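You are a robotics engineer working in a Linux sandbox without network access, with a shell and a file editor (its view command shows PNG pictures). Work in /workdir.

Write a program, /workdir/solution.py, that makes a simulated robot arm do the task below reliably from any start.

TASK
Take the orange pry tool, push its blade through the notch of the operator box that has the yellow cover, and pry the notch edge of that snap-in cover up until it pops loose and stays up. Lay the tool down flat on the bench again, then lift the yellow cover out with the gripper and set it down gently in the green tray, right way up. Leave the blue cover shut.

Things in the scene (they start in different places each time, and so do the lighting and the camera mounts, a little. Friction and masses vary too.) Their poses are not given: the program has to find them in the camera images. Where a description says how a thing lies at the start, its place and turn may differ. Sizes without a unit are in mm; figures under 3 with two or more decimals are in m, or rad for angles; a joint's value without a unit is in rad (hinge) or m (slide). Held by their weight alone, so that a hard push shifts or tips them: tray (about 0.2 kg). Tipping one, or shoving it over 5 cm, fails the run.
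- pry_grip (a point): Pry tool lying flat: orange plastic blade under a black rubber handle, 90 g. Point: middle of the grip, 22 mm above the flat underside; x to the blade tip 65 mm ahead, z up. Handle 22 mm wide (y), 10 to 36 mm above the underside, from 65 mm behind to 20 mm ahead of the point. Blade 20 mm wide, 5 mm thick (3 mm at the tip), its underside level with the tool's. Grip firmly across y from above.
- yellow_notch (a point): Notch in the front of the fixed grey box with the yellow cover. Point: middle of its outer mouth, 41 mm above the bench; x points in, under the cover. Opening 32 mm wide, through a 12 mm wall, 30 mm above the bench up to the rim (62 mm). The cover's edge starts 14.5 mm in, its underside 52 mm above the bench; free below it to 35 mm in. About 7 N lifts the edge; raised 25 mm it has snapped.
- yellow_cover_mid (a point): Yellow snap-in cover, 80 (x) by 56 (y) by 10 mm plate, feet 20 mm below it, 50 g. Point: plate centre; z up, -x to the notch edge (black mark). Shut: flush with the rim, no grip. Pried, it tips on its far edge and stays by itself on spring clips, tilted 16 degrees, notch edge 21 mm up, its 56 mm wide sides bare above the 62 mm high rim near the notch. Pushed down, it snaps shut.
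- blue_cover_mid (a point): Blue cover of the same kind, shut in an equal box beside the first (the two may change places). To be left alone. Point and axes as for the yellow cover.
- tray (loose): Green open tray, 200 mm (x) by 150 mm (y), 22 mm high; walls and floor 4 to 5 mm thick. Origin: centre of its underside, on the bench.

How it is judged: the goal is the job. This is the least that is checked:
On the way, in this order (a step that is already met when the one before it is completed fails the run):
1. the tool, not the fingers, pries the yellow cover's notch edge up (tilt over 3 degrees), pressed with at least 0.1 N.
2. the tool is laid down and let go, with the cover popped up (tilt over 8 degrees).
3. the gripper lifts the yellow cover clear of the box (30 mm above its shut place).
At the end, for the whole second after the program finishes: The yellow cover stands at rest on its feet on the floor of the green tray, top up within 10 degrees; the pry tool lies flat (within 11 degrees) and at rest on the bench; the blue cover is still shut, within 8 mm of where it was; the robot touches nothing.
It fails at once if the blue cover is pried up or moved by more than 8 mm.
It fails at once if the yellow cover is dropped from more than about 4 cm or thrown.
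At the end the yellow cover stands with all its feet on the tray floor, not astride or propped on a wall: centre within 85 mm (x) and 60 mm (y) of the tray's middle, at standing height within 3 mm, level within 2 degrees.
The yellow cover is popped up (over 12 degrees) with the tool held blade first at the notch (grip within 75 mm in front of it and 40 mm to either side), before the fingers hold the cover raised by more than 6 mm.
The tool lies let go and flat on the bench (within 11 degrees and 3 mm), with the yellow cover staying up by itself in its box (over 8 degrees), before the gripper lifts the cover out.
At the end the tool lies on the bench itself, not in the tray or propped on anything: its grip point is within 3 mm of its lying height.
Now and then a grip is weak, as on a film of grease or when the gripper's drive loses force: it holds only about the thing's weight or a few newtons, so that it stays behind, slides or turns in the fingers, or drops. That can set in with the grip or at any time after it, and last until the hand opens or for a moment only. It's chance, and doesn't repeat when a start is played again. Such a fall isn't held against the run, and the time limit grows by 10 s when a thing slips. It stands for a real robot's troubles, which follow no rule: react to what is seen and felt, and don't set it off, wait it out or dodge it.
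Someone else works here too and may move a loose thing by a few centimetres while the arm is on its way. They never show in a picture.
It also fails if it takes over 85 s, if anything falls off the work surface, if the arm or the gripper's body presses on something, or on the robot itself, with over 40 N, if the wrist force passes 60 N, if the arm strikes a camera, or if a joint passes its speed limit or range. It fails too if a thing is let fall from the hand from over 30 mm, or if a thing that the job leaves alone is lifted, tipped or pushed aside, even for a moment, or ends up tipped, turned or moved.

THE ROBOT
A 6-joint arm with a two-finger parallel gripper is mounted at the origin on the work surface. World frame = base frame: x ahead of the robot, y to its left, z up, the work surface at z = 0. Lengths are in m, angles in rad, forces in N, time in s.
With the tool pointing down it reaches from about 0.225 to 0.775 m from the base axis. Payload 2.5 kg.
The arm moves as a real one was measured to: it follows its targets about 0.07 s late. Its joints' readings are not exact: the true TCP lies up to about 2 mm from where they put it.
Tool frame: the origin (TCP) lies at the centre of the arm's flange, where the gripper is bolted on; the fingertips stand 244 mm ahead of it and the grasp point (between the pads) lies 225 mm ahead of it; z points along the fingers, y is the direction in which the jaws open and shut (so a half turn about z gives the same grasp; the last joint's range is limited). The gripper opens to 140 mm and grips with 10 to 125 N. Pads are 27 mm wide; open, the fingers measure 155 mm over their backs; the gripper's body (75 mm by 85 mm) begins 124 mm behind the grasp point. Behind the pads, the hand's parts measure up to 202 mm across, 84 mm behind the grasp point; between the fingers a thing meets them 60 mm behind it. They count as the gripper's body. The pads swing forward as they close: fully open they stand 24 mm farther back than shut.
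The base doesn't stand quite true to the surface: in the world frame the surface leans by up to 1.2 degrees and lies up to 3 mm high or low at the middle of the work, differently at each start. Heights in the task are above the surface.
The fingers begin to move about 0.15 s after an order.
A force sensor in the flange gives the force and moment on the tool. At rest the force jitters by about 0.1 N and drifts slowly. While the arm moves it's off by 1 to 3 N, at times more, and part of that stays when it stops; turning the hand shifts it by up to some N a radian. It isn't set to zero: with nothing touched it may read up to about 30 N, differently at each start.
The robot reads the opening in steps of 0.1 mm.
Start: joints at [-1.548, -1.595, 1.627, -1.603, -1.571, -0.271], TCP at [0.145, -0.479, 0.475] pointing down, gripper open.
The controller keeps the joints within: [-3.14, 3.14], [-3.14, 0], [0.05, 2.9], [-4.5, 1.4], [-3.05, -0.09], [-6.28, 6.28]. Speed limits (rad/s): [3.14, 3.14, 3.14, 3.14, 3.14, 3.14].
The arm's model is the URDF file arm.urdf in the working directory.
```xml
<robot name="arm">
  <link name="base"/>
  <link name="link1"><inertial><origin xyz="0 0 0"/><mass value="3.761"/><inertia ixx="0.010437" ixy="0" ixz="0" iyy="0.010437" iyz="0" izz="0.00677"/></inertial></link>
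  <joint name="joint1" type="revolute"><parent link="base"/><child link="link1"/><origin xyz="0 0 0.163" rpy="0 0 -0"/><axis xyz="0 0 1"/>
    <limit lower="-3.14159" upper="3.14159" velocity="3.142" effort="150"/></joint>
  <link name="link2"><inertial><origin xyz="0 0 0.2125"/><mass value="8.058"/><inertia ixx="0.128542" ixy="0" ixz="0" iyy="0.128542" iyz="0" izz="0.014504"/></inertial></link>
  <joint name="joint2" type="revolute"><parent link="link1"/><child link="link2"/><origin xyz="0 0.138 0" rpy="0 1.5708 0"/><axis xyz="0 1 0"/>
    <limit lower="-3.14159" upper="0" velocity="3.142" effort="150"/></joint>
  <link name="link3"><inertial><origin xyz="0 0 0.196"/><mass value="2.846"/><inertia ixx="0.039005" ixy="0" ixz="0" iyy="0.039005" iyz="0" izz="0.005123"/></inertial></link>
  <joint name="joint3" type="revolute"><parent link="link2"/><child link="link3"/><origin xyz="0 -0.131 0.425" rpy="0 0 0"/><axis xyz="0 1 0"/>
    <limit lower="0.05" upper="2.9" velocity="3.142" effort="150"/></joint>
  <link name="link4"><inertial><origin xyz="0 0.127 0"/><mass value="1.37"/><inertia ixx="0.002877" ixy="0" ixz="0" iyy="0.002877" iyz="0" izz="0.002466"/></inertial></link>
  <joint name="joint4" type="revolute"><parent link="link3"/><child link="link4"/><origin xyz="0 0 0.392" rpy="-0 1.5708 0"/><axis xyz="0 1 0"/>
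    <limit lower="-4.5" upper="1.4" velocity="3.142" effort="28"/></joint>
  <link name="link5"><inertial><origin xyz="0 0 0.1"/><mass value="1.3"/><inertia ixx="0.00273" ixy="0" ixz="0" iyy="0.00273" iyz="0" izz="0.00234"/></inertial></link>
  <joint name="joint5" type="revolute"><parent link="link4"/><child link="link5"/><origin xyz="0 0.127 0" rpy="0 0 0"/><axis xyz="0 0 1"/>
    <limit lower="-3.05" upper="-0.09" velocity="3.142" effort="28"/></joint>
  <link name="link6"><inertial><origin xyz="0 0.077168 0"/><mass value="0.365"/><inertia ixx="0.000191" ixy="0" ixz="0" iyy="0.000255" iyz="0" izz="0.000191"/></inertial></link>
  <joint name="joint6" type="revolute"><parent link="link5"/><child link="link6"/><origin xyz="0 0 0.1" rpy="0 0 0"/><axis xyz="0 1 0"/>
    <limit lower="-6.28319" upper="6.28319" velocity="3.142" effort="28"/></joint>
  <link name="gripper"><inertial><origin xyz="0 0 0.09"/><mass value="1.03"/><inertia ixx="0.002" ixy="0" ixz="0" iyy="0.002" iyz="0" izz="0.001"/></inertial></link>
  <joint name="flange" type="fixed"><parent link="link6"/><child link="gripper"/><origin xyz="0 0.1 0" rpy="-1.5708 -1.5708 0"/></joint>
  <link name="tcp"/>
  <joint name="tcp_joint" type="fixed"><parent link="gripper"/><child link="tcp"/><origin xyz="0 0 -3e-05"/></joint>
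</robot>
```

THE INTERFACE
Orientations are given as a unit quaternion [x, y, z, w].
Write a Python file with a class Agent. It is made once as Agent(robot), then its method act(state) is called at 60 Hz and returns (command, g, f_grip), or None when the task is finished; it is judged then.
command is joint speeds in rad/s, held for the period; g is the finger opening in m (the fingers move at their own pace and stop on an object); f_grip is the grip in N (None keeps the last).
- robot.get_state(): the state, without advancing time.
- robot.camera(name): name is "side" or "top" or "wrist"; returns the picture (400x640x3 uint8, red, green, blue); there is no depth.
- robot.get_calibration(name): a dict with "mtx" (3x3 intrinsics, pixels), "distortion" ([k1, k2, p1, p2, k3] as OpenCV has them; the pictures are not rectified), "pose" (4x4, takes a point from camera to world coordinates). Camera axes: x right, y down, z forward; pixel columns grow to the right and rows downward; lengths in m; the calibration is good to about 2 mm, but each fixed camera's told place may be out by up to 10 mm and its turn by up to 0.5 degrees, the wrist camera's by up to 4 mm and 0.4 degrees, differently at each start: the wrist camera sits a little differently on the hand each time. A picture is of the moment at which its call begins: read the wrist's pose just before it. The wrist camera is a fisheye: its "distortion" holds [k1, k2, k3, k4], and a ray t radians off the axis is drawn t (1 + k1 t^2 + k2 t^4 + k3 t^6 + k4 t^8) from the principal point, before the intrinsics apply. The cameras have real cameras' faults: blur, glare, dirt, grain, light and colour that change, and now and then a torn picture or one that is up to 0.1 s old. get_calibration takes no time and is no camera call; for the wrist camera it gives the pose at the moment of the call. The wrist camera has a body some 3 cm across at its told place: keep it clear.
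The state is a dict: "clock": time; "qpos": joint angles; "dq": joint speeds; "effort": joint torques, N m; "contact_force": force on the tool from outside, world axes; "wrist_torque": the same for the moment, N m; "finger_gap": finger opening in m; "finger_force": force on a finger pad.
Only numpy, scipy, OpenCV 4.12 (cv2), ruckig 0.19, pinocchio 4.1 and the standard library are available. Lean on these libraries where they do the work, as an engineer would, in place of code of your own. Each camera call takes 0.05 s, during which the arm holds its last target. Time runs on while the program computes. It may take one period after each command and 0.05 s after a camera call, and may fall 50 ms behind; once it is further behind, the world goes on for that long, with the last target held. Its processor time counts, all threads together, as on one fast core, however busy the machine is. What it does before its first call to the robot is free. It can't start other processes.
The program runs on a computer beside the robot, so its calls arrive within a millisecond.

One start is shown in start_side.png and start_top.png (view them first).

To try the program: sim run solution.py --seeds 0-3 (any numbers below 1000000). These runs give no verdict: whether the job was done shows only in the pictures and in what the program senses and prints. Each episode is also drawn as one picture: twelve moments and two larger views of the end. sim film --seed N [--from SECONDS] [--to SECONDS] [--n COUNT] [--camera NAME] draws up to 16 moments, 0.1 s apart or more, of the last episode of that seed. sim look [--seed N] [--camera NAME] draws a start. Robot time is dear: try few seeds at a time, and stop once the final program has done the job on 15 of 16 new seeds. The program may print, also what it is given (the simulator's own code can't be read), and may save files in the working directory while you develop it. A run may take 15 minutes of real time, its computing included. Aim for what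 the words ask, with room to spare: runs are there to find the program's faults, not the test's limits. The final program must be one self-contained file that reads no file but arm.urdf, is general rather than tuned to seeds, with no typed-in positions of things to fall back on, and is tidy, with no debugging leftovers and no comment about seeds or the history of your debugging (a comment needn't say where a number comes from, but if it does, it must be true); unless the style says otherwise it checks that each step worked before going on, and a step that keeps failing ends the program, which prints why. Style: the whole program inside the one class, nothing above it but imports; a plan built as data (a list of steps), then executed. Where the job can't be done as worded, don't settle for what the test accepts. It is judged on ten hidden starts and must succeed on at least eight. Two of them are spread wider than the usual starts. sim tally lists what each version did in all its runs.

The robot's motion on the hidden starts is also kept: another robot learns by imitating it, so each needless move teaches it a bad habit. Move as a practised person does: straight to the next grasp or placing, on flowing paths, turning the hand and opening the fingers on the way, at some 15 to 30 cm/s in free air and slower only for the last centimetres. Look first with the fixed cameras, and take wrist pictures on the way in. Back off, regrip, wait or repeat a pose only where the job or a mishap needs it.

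```bash
cd /workdir; ls -la; sim --help; nproc; python3 -V
```

View /workdir/start_side.png

View /workdir/start_top.png

```text
total 608
drwxr-xr-x  3 agent agent   4096 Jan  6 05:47 .
drwxr-xr-x 23 root  root    4096 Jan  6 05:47 ..
-rw-r--r--  1 agent agent   2853 Jan  1  1970 arm.urdf
drwxr-xr-x  2 agent agent   4096 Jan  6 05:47 pics
-rw-r--r--  1 agent agent 337825 Jan  1  1970 start_side.png
-rw-r--r--  1 agent agent 262432 Jan  1  1970 start_top.png
usage: sim [-h] {run,look,film,tally} ...

positional arguments:
  {run,look,film,tally}

options:
  -h, --help            show this help message and exit
4
Python 3.13.15
```

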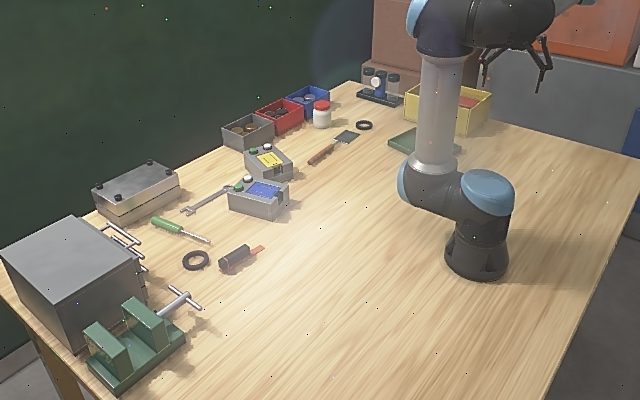

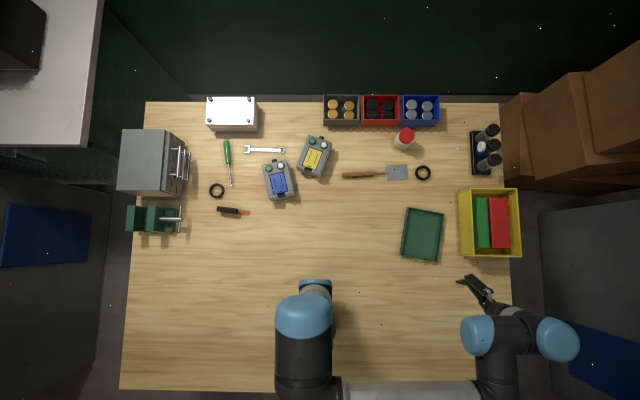

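```bash
cd /workdir; for c in run look film tally; do sim $c --help; done; ls pics; cat arm.urdf | head -5; python3 -c "import cv2,scipy,ruckig,pinocchio;print('ok')"; python3 -c "import matplotlib"
```

```bash
cd /workdir; python3 -c "
import cv2
a=cv2.imread('start_top.png');b=cv2.imread('start_side.png')
a=cv2.resize(a[120:270,190:460],None,fx=5,fy=5,interpolation=cv2.INTER_CUBIC)
b=cv2.resize(b[125:285,170:440],None,fx=5,fy=5,interpolation=cv2.INTER_CUBIC)
import numpy as np
cv2.imwrite('/tmp/z.png',np.vstack([a,b]))"
```

View /tmp/z.png

```text
usage: sim run [-h] [--seeds SEEDS] [--film] program

positional arguments:
  program

options:
  -h, --help     show this help message and exit
  --seeds SEEDS
  --film
usage: sim look [-h] [--seed SEED] [--camera CAMERA]

options:
  -h, --help       show this help message and exit
  --seed SEED
  --camera CAMERA
usage: sim film [-h] [--seed SEED] [--from START] [--to STOP] [--n N]
                [--camera CAMERA]

options:
  -h, --help       show this help message and exit
  --seed SEED
  --from START
  --to STOP
  --n N
  --camera CAMERA
usage: sim tally [-h] [program]

positional arguments:
  program

options:
  -h, --help  show this help message and exit
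<robot name="arm">
  <link name="base"/>
  <link name="link1"><inertial><origin xyz="0 0 0"/><mass value="3.761"/><inertia ixx="0.010437" ixy="0" ixz="0" iyy="0.010437" iyz="0" izz="0.00677"/></inertial></link>
  <joint name="joint1" type="revolute"><parent link="base"/><child link="link1"/><origin xyz="0 0 0.163" rpy="0 0 -0"/><axis xyz="0 0 1"/>
    <limit lower="-3.14159" upper="3.14159" velocity="3.142" effort="150"/></joint>
ok
Traceback (most recent call last):
  File "<string>", line 1, in <module>
    import matplotlib
ModuleNotFoundError: No module named 'matplotlib'
```

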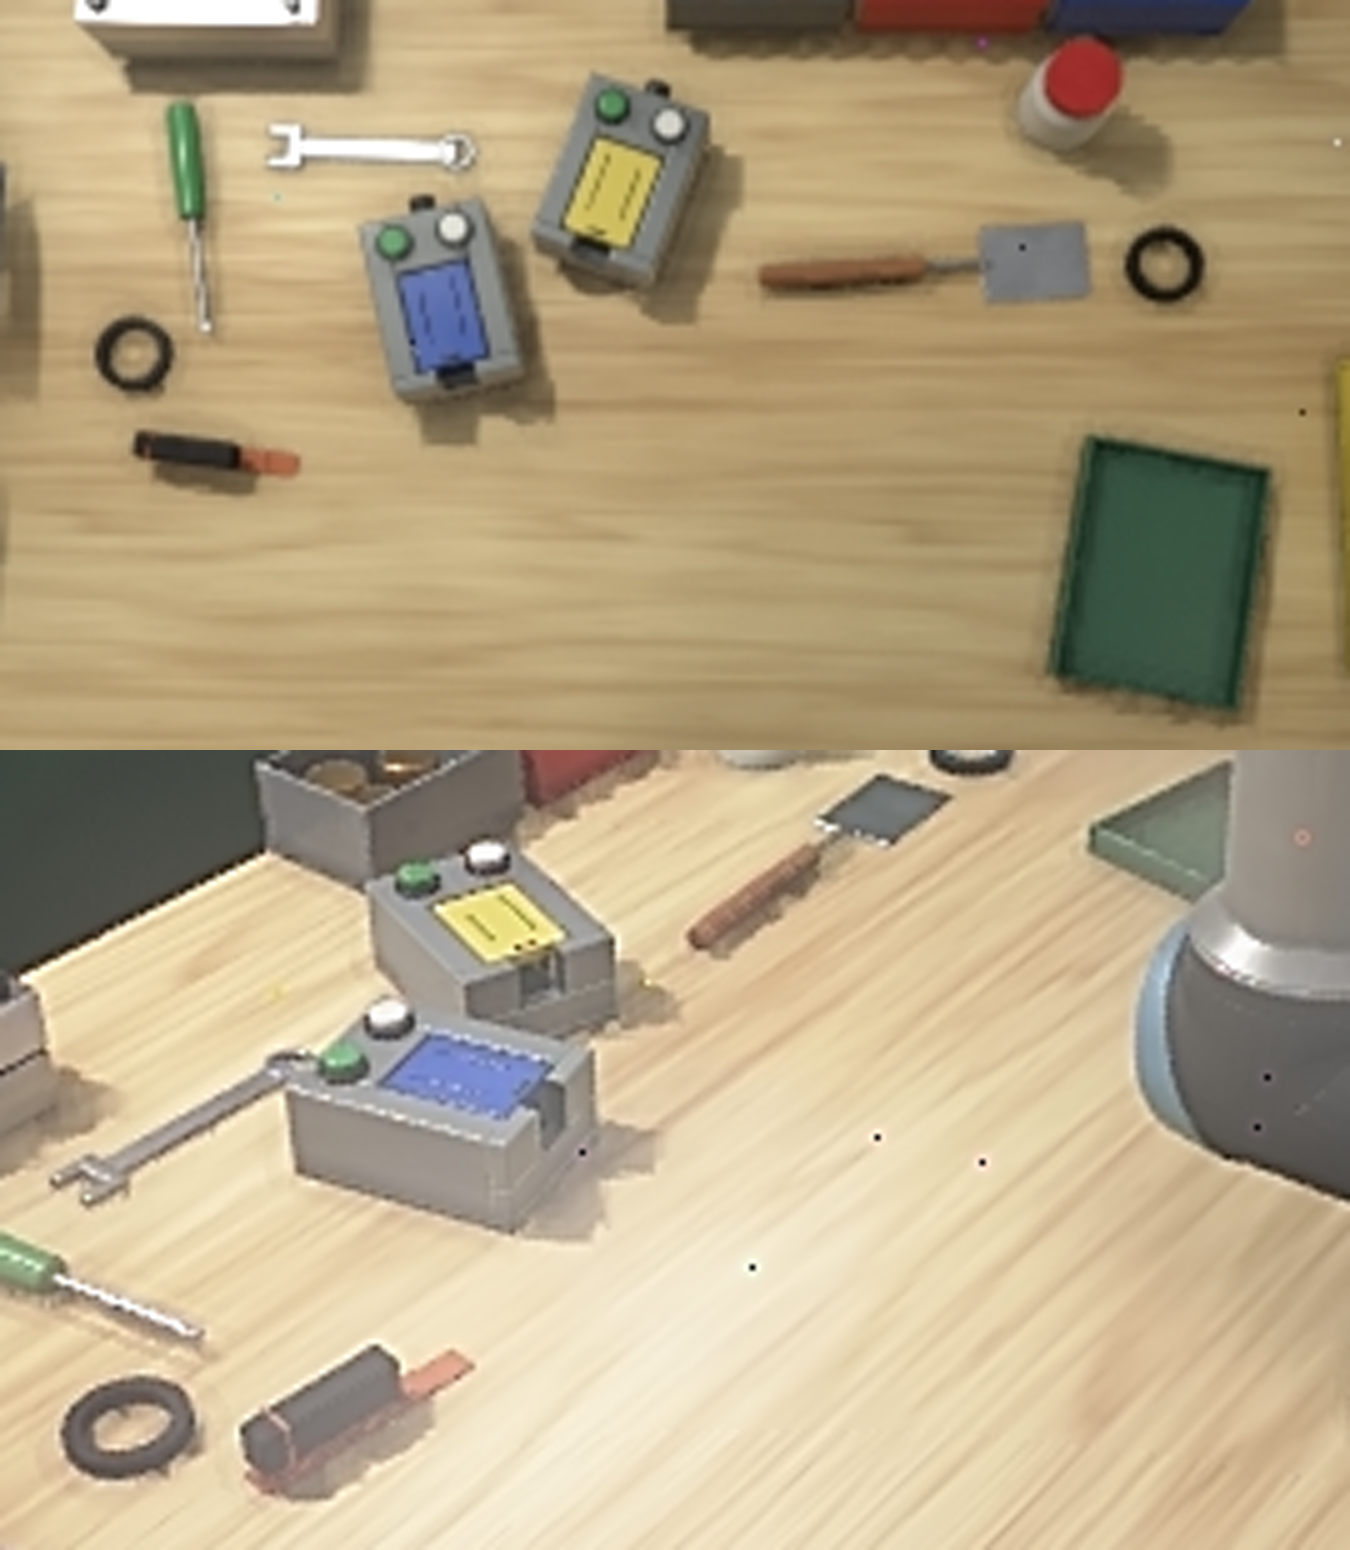

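```bash
cd /workdir; mkdir -p dev data; cat > dev/probe0.py <<'E'
import numpy as np, pickle, time, os
class Agent:
    def __init__(s, robot):
        s.r=robot
    def act(s, st):
        d={'st':st}
        for n in ('top','side','wrist'):
            d[n+'_c']=s.r.get_calibration(n)
            d[n]=[s.r.camera(n) for _ in range(3)]
        k=len([f for f in os.listdir('data') if f.startswith('p0_')])
        pickle.dump(d,open(f'data/p0_{time.time_ns()}.pkl','wb'))
        np.set_printoptions(precision=4,suppress=True)
        print(st)
        for n in ('top','side','wrist'): print(n,d[n+'_c'])
        return None
E
time sim run dev/probe0.py --seeds 0-1; ls data pics; time sim look --seed 2;
```

```text
seed 0: ran (1.75 s)
  peaks (forces smoothed over 0.04 s; joint_speed as a share of its limit): {'wrist_N': 0.02, 'joint_speed': 0.0}
  printed:
    {'clock': 0.0, 'qpos': array([-1.5483, -1.5945,  1.6272, -1.6035, -1.5708, -0.2713]), 'dq': array([ 0.0012, -0.0007, -0.0026, -0.0014, -0.0022,  0.0002]), 'effort': array([ -0.1633, -22.1978, -23.7334,  -2.6646,   0.0076,   0.0033]), 'contact_force': array([ 2.3008,  4.0959, -6.8399]), 'wrist_torque': array([ 0.1387, -0.0125,  0.0405]), 'finger_force': 0.0, 'finger_gap': 0.139965}
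    top {'mtx': array([[291.3   ,   0.    , 319.6556],
           [  0.    , 291.3   , 205.4889],
           [  0.    ,   0.    ,   1.    ]]), 'distortion': array([0., 0., 0., 0., 0.]), 'pose': array([[-0.0102, -0.9871,  0.16  ,  0.3159],
           [-0.9999,  0.0116,  0.0078, -0.0367],
           [-0.0096, -0.1599, -0.9871,  1.195 ],
           [ 0.    ,  0.    ,  0.    ,  1.    ]])}
    side {'mtx': array([[492. ,   0. , 319.6],
           [  0. , 492. , 169. ],
           [  0. ,   0. ,   1. ]]), 'distortion': array([ 0.16, -0.22,  0.  ,  0.  ,  0.  ]), 'pose': array([[-0.7794, -0.351 ,  0.519 , -0.2692],
           [-0.6265,  0.4237, -0.6542,  0.9398],
           [ 0.0097, -0.835 , -0.5501,  0.8658],
           [ 0.    ,  0.    ,  0.    ,  1.    ]])}
    wrist {'mtx': array([[265.145,   0.   , 315.96 ],
           [  0.   , 265.475, 198.75 ],
           [  0.   ,   0.   ,   1.   ]]), 'distortion': array([-0.0184, -0.0012, -0.0013,  0.    ]), 'pose': array([[-0.9574, -0.281 , -0.0665,  0.188 ],
           [-0.2887,  0.9317,  0.2205, -0.5462],
           [-0.0001,  0.2303, -0.9731,  0.4551],
           [ 0.    ,  0.    ,  0.    ,  1.    ]])}
seed 1: ran (1.75 s)
  peaks (forces smoothed over 0.04 s; joint_speed as a share of its limit): {'wrist_N': 0.02, 'joint_speed': 0.0}
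  printed:
    {'clock': 0.0, 'qpos': array([-1.5483, -1.5945,  1.6272, -1.6035, -1.5708, -0.2713]), 'dq': array([-0.0006,  0.0004, -0.0018, -0.0003,  0.0033,  0.002 ]), 'effort': array([  0.4074, -22.7174, -23.6962,  -2.6404,   0.0481,   0.0075]), 'contact_force': array([ 0.5198, -4.1373, -1.77  ]), 'wrist_torque': array([0.0208, 0.0056, 0.0137]), 'finger_force': 0.0, 'finger_gap': 0.139965}
    top {'mtx': array([[291.3   ,   0.    , 319.6556],
           [  0.    , 291.3   , 205.4889],
           [  0.    ,   0.    ,   1.    ]]), 'distortion': array([0., 0., 0., 0., 0.]), 'pose': array([[-0.0199, -0.988 ,  0.1529,  0.3132],
           [-0.9998,  0.0204,  0.0022, -0.01  ],
           [-0.0053, -0.1528, -0.9882,  1.2133],
           [ 0.    ,  0.    ,  0.    ,  1.    ]])}
    side {'mtx': array([[492. ,   0. , 319.6],
           [  0. , 492. , 169. ],
           [  0. ,   0. ,   1. ]]), 'distortion': array([ 0.16, -0.22,  0.  ,  0.  ,  0.  ]), 'pose': array([[-0.796 , -0.3328,  0.5056, -0.2554],
           [-0.6053,  0.4418, -0.6621,  0.9643],
           [-0.003 , -0.8331, -0.5532,  0.8783],
           [ 0.    ,  0.    ,  0.    ,  1.    ]])}
    wrist {'mtx': array([[265.145,   0.   , 315.96 ],
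           [  0.   , 265.475, 198.75 ],
           [  0.   ,   0.   ,   1.   ]]), 'distortion': array([-0.0184, -0.0012, -0.0013,  0.    ]), 'pose': array([[-0.9574, -0.281 , -0.0665,  0.188 ],
           [-0.2887,  0.9317,  0.2205, -0.5462],
           [-0.0001,  0.2303, -0.9731,  0.4551],
           [ 0.    ,  0.    ,  0.    ,  1.    ]])}
2 run
data:
p0_1799214493873585530.pkl
p0_1799214494173448341.pkl

pics:
picture: /workdir/pics/look_1.png

real	0m6.411s
user	0m0.029s
sys	0m0.000s

real	0m3.392s
user	0m0.025s
sys	0m0.004s
```

```bash
cd /workdir; for s in 3 4 5 6 7 8 9 10 11 12 13; do sim look --seed $s --camera top; done; python3 -c "
import cv2,glob,numpy as np
for f in sorted(glob.glob('pics/*')): print(f,cv2.imread(f).shape)"
```

View /workdir/pics/look_1.png

```text
picture: /workdir/pics/look_2.png
picture: /workdir/pics/look_3.png
picture: /workdir/pics/look_4.png
picture: /workdir/pics/look_5.png
picture: /workdir/pics/look_6.png
picture: /workdir/pics/look_7.png
picture: /workdir/pics/look_8.png
picture: /workdir/pics/look_9.png
picture: /workdir/pics/look_10.png
picture: /workdir/pics/look_11.png
picture: /workdir/pics/look_12.png
pics/look_1.png (400, 640, 3)
pics/look_10.png (400, 640, 3)
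pics/look_11.png (400, 640, 3)
pics/look_12.png (400, 640, 3)
pics/look_2.png (400, 640, 3)
pics/look_3.png (400, 640, 3)
pics/look_4.png (400, 640, 3)
pics/look_5.png (400, 640, 3)
pics/look_6.png (400, 640, 3)
pics/look_7.png (400, 640, 3)
pics/look_8.png (400, 640, 3)
pics/look_9.png (400, 640, 3)
```

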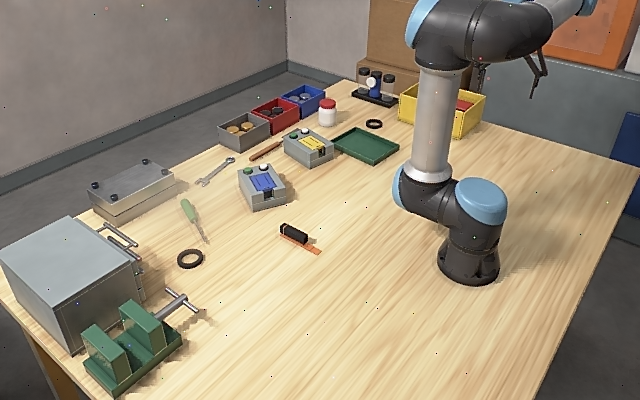

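```bash
cd /workdir; python3 -c "
import cv2,glob,numpy as np,pickle
I=[cv2.imread(f'pics/look_{i}.png')[70:330,100:540] for i in range(2,13)]
d=pickle.load(open(sorted(glob.glob('data/p0*'))[1],'rb'))
I.append(d['top'][0][70:330,100:540,::-1])
m=np.vstack([np.hstack(I[i*3:i*3+3]) for i in range(4)])
cv2.imwrite('/tmp/z.png',cv2.resize(m,None,fx=1.4,fy=1.4,interpolation=cv2.INTER_CUBIC))
cv2.imwrite('/tmp/w.png',d['wrist'][0][:,:,::-1])
"
```

View /tmp/z.png

View /tmp/w.png

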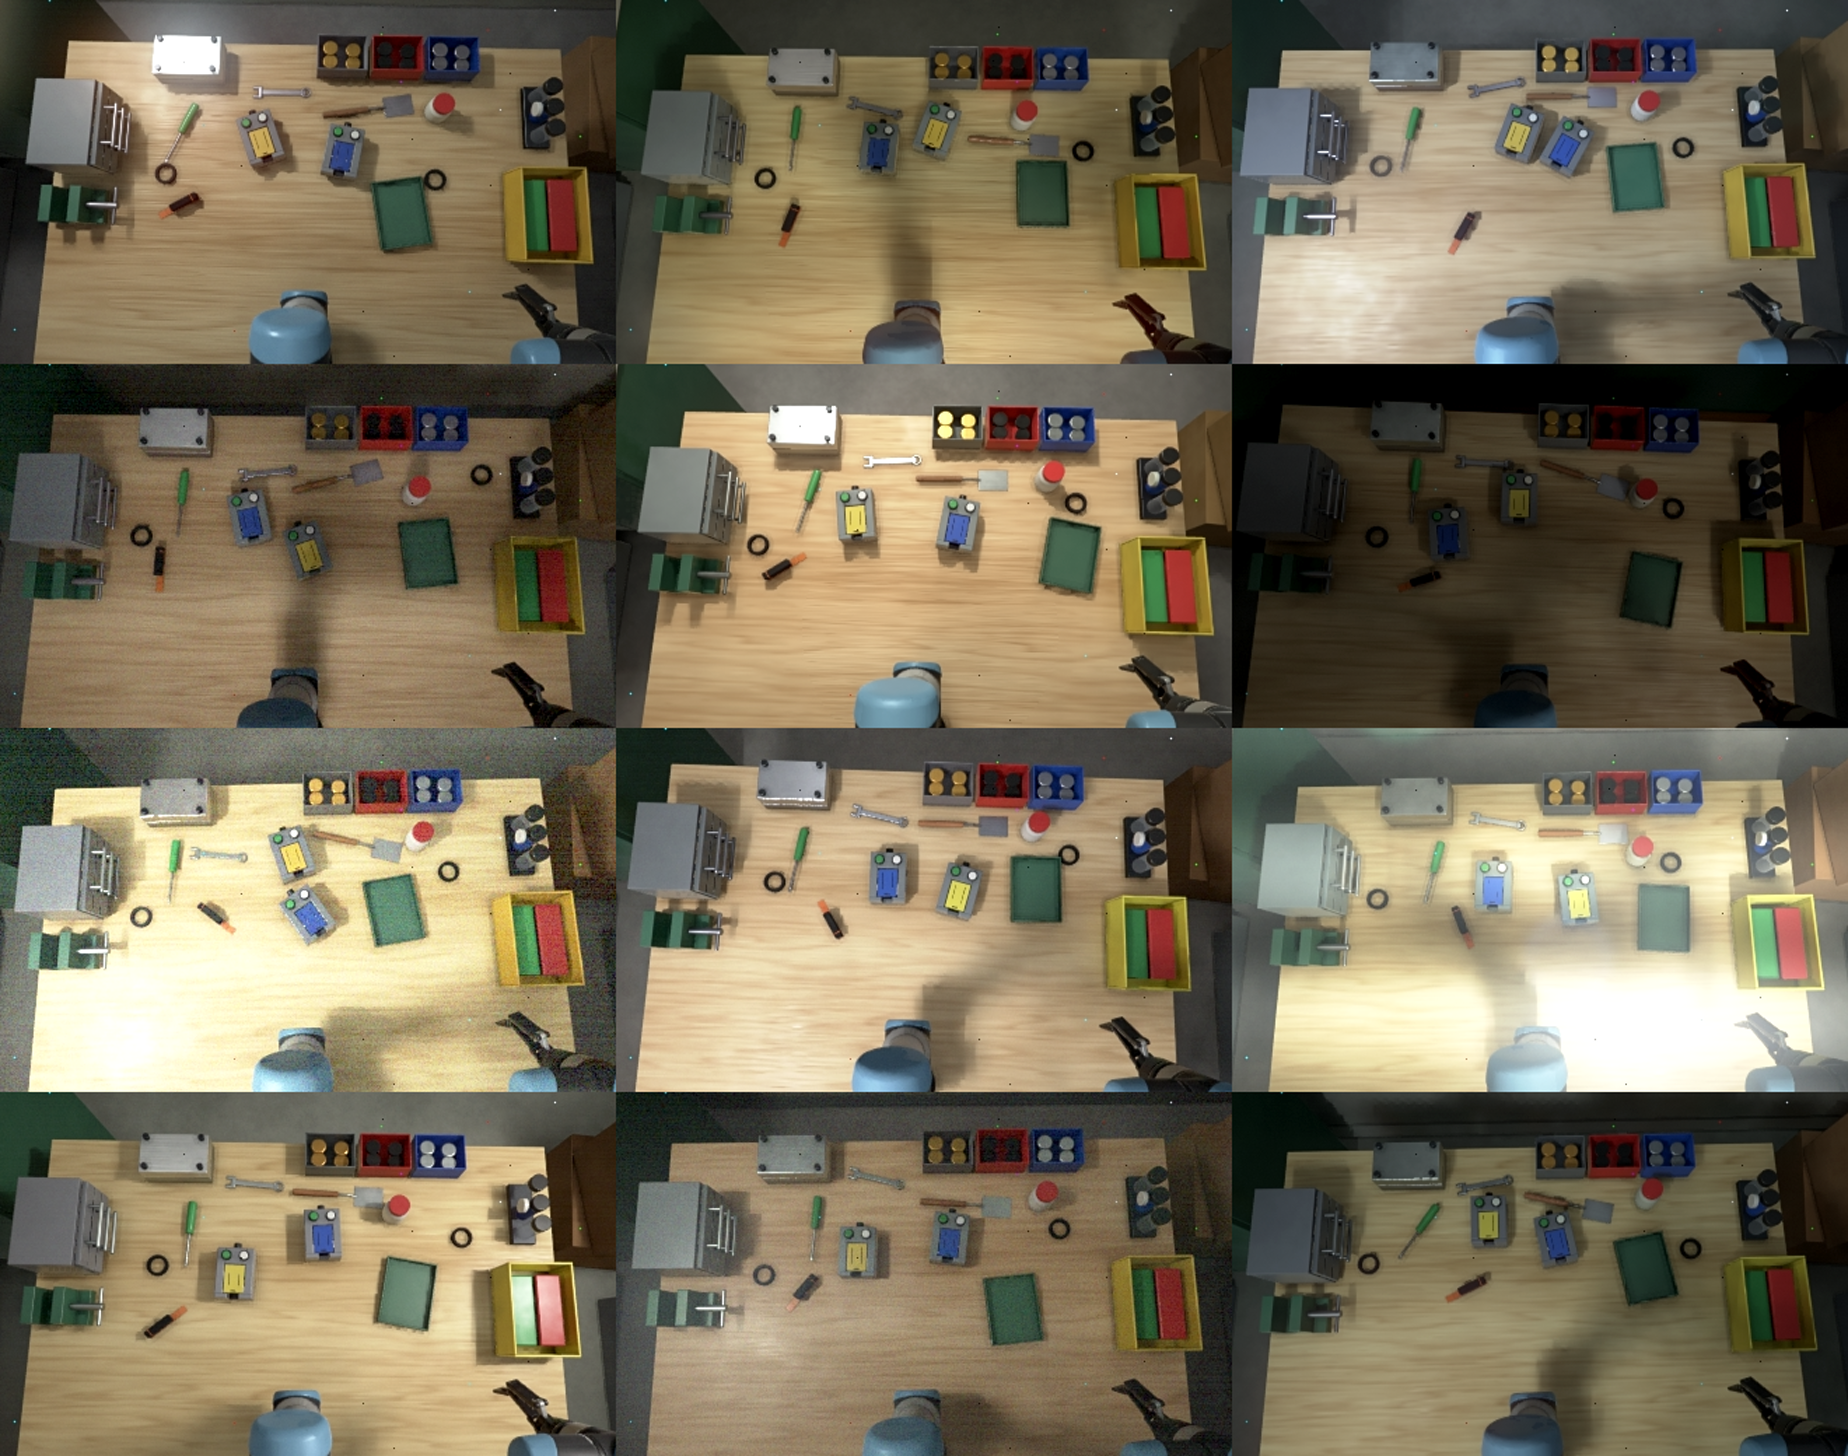

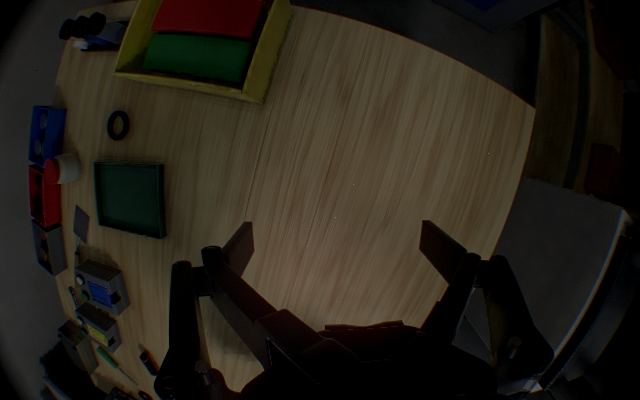

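```bash
cd /workdir; sim look --seed 9 --camera side;  python3 -c "
import cv2,glob,numpy as np,pickle
a=cv2.imread('pics/look_8.png')[120:240,240:380]
b=cv2.imread('pics/look_13.png')[120:240,200:340]
cv2.imwrite('/tmp/z.png',cv2.resize(np.hstack([a,b]),None,fx=6,fy=6,interpolation=cv2.INTER_CUBIC))
"
```

View /tmp/z.png

```text
picture: /workdir/pics/look_13.png
```

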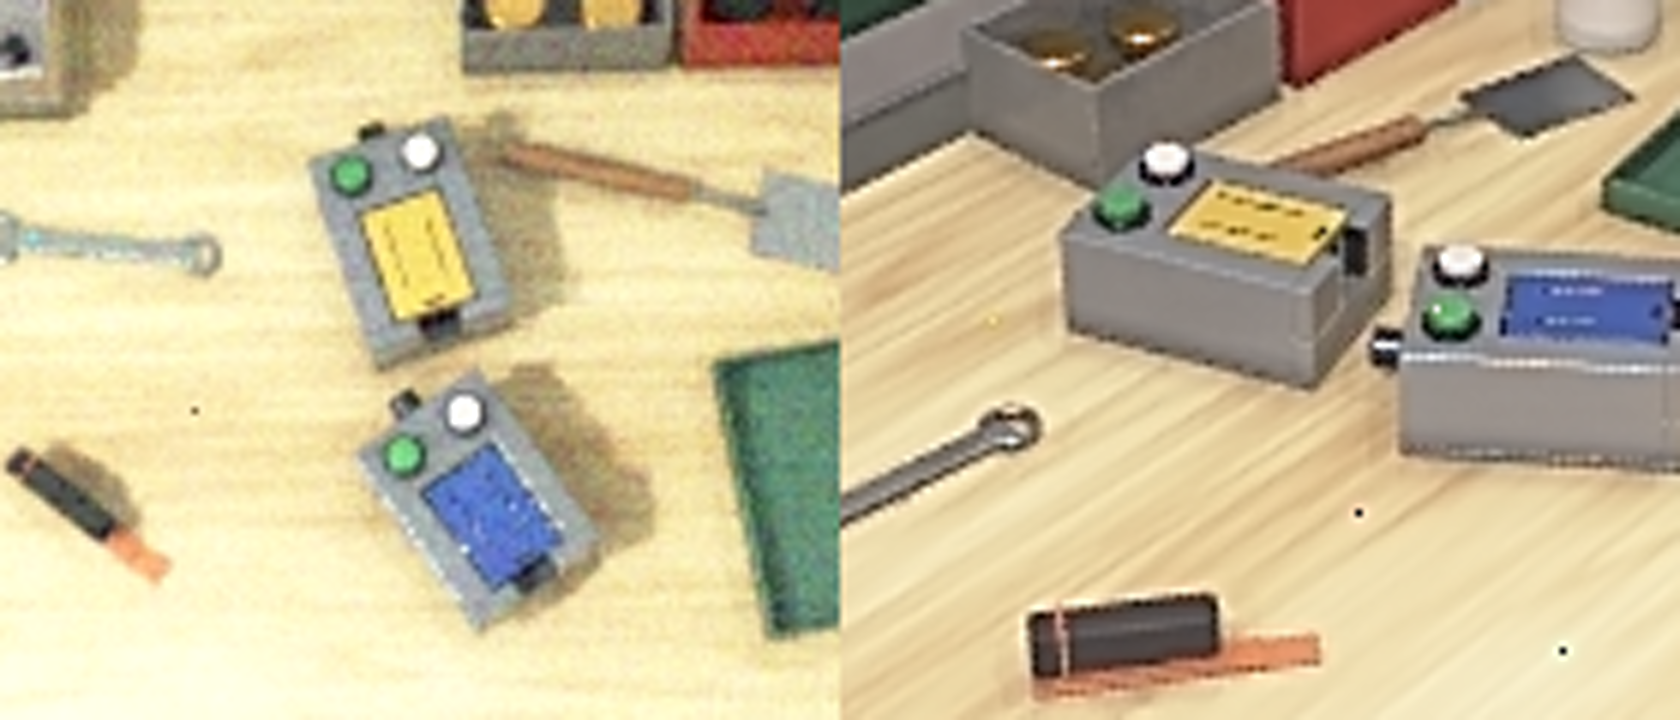

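```bash
cd /workdir; mkdir -p data/look; time (for s in $(seq 0 119); do f=$(sim look --seed $s --camera top | sed 's/picture: //'); mv $f data/look/top_$s.png; done); python3 -c "
import cv2,glob,numpy as np,pickle
for k in range(2):
  I=[]
  for i in range(14+k*48,14+k*48+48):
    a=cv2.imread(f'data/look/top_{i}.png')[110:290,170:480].copy()
    g=np.percentile(a,80); a=np.clip(a*(200/g),0,255).astype(np.uint8)
    cv2.putText(a,str(i),(140,170),0,.6,(0,0,255),2);I.append(a)
  cv2.imwrite(f'/tmp/z{k}.png',np.vstack([np.hstack(I[i*6:i*6+6]) for i in range(8)]))
"
```

View /tmp/z0.png

View /tmp/z1.png

```text

real	5m48.074s
user	0m4.465s
sys	0m1.153s
```

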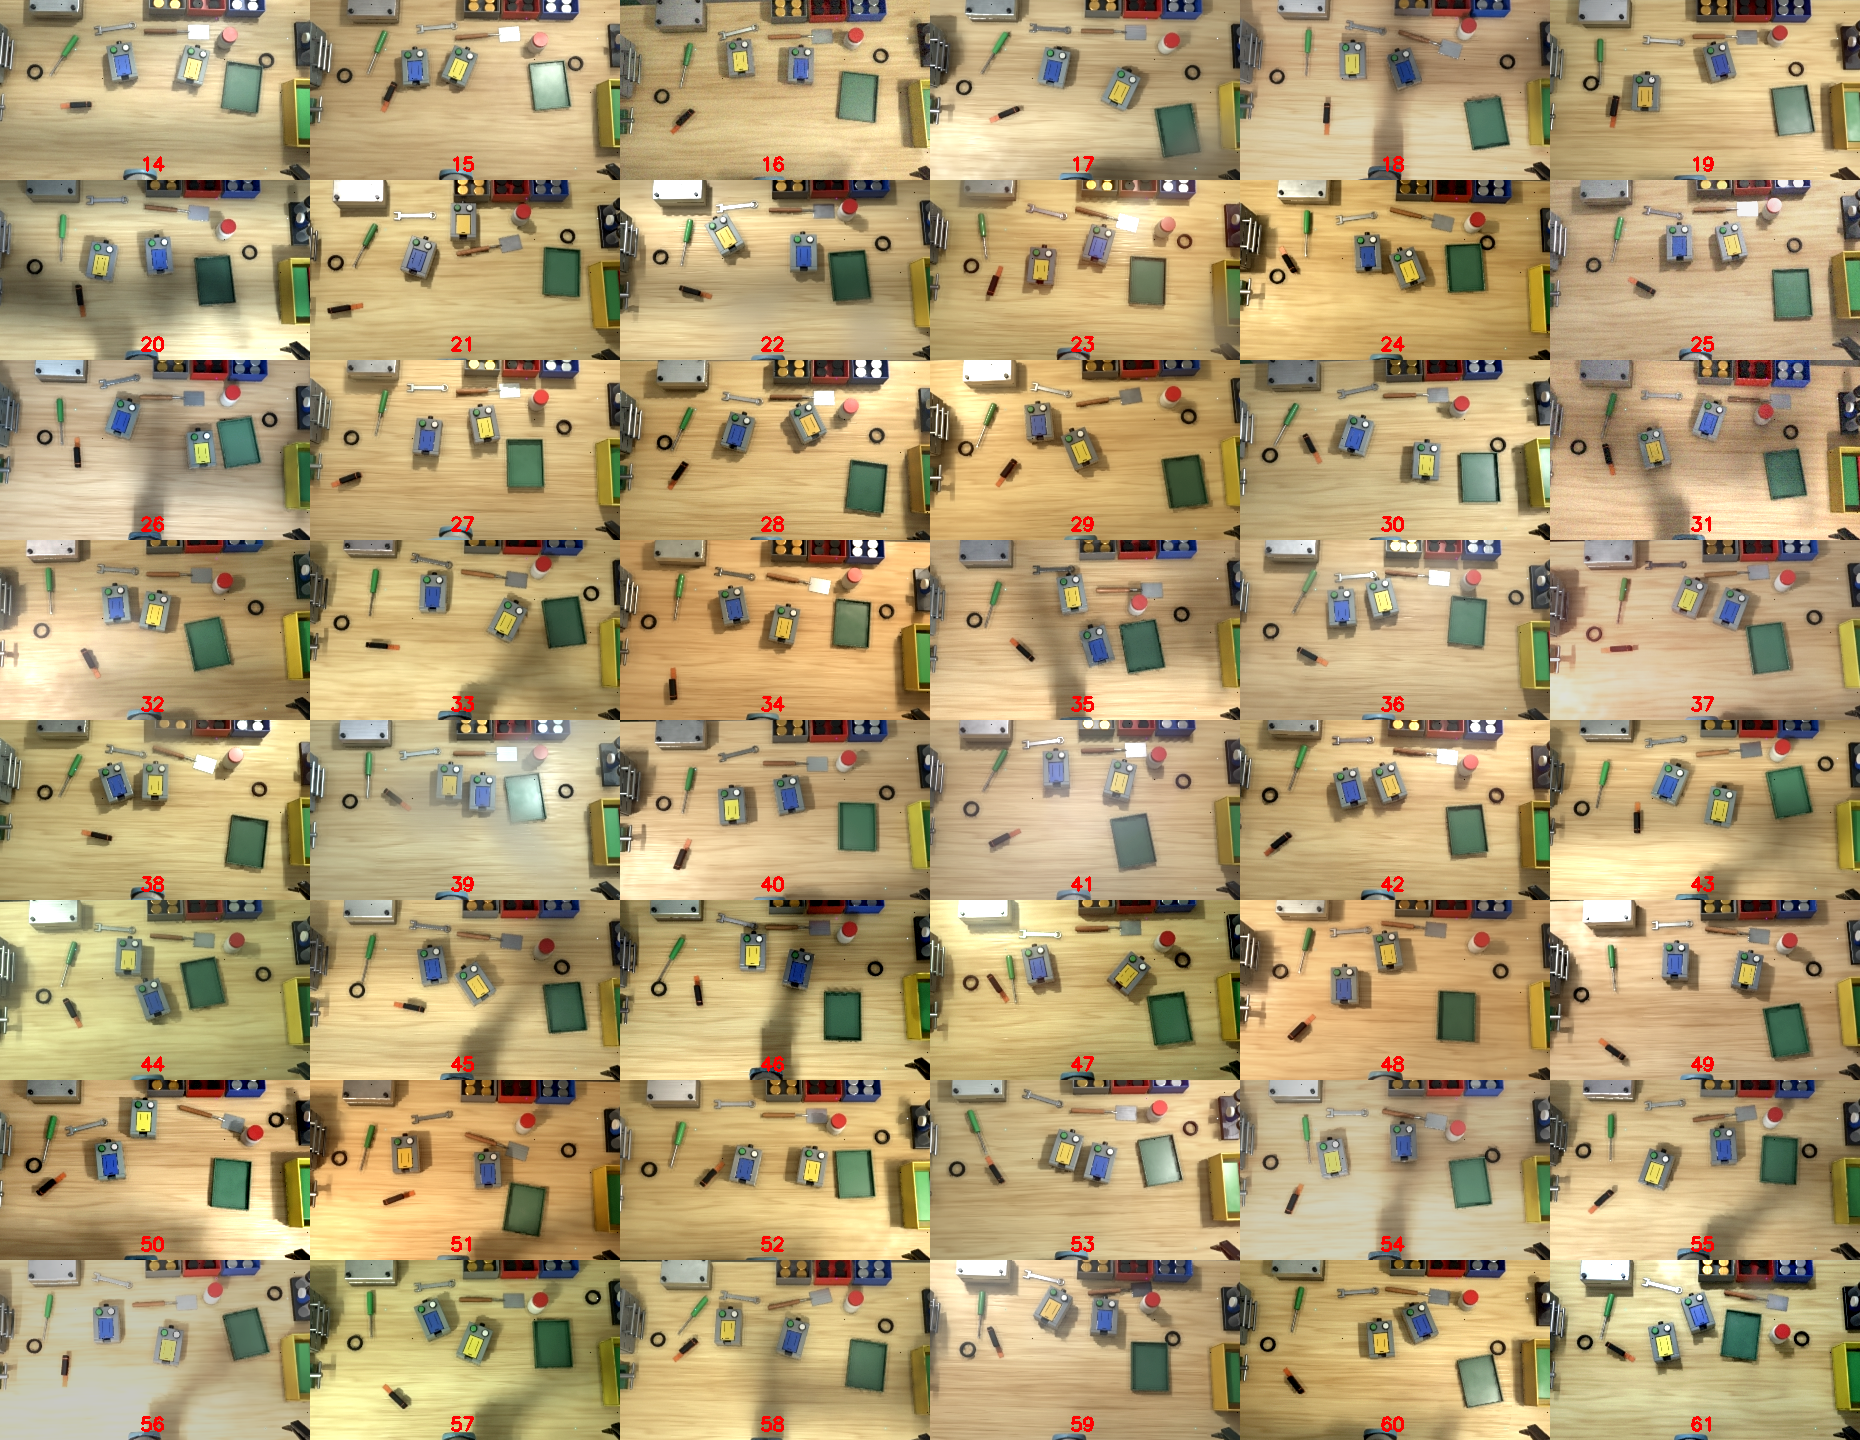

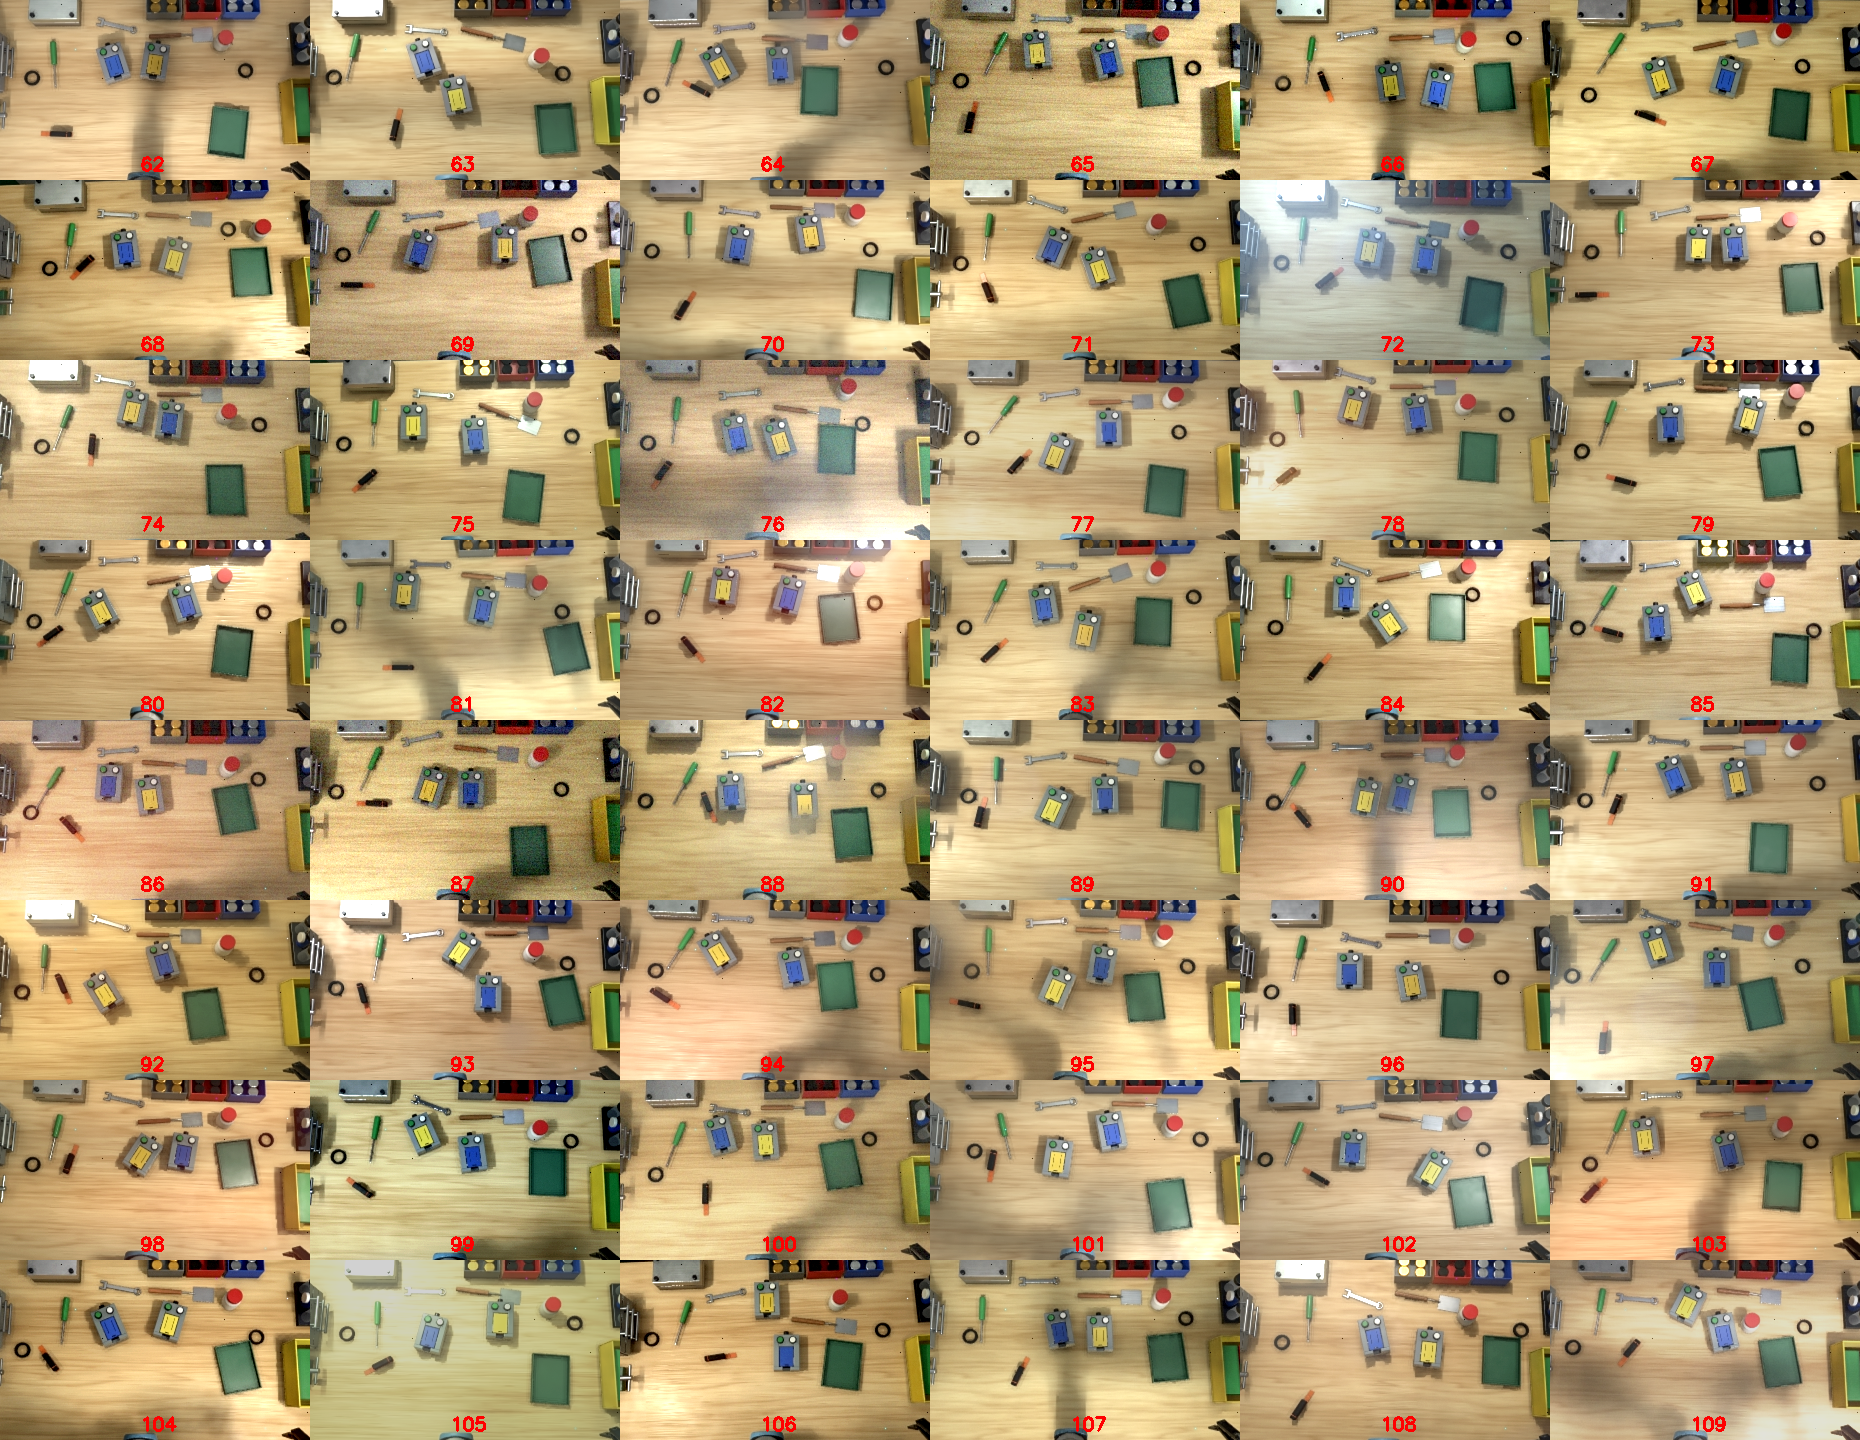

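```bash
cd /workdir; cat > dev/k.py <<'E'
import pinocchio as pin,numpy as np,pickle,glob,cv2
np.set_printoptions(precision=4,suppress=True)
m=pin.buildModelFromUrdf('arm.urdf');d=m.createData();f=m.getFrameId('tcp')
D=pickle.load(open(sorted(glob.glob('data/p0*'))[0],'rb'))
pin.framesForwardKinematics(m,d,D['st']['qpos']);H=d.oMf[f].homogeneous
print(H);print(np.linalg.inv(H)@D['wrist_c']['pose'])
c=D['top_c']
def bp(u,v,z):
    r=c['pose'][:3,:3]@np.linalg.solve(c['mtx'],[u,v,1]);o=c['pose'][:3,3];return o+r*(z-o[2])/r[2]
print('tip',bp(190+298/5,120+465/5,.003),'hback',bp(190+136/5,120+443/5,.03),'hfront',bp(190+240/5,120+457/5,.03))
print('cov',bp(190+615/5,120+193/5,.062),'notch',bp(190+590/5,120+250/5,.062),'tray',bp(190+1160/5,120+572/5,.02))
print(np.abs(D['top'][0].astype(int)-cv2.imread('start_top.png')[:,:,::-1]).mean())
E
python3 dev/k.py
```

```text
[[ 0.2896 -0.9571 -0.      0.1448]
 [-0.9571 -0.2896  0.     -0.4786]
 [-0.      0.     -1.      0.4751]
 [ 0.      0.      0.      1.    ]]
[[-0.0009 -0.9731 -0.2303  0.0772]
 [ 1.     -0.0009 -0.0003 -0.0218]
 [ 0.0001 -0.2303  0.9731  0.02  ]
 [ 0.      0.      0.      1.    ]]
tip [0.4811 0.263  0.003 ] hback [0.4969 0.3885 0.03  ] hfront [0.4844 0.3035 0.03  ]
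cov [ 0.6921 -0.0027  0.062 ] notch [0.6447 0.0177 0.062 ] tray [ 0.3842 -0.4364  0.02  ]
32.4929453125
```

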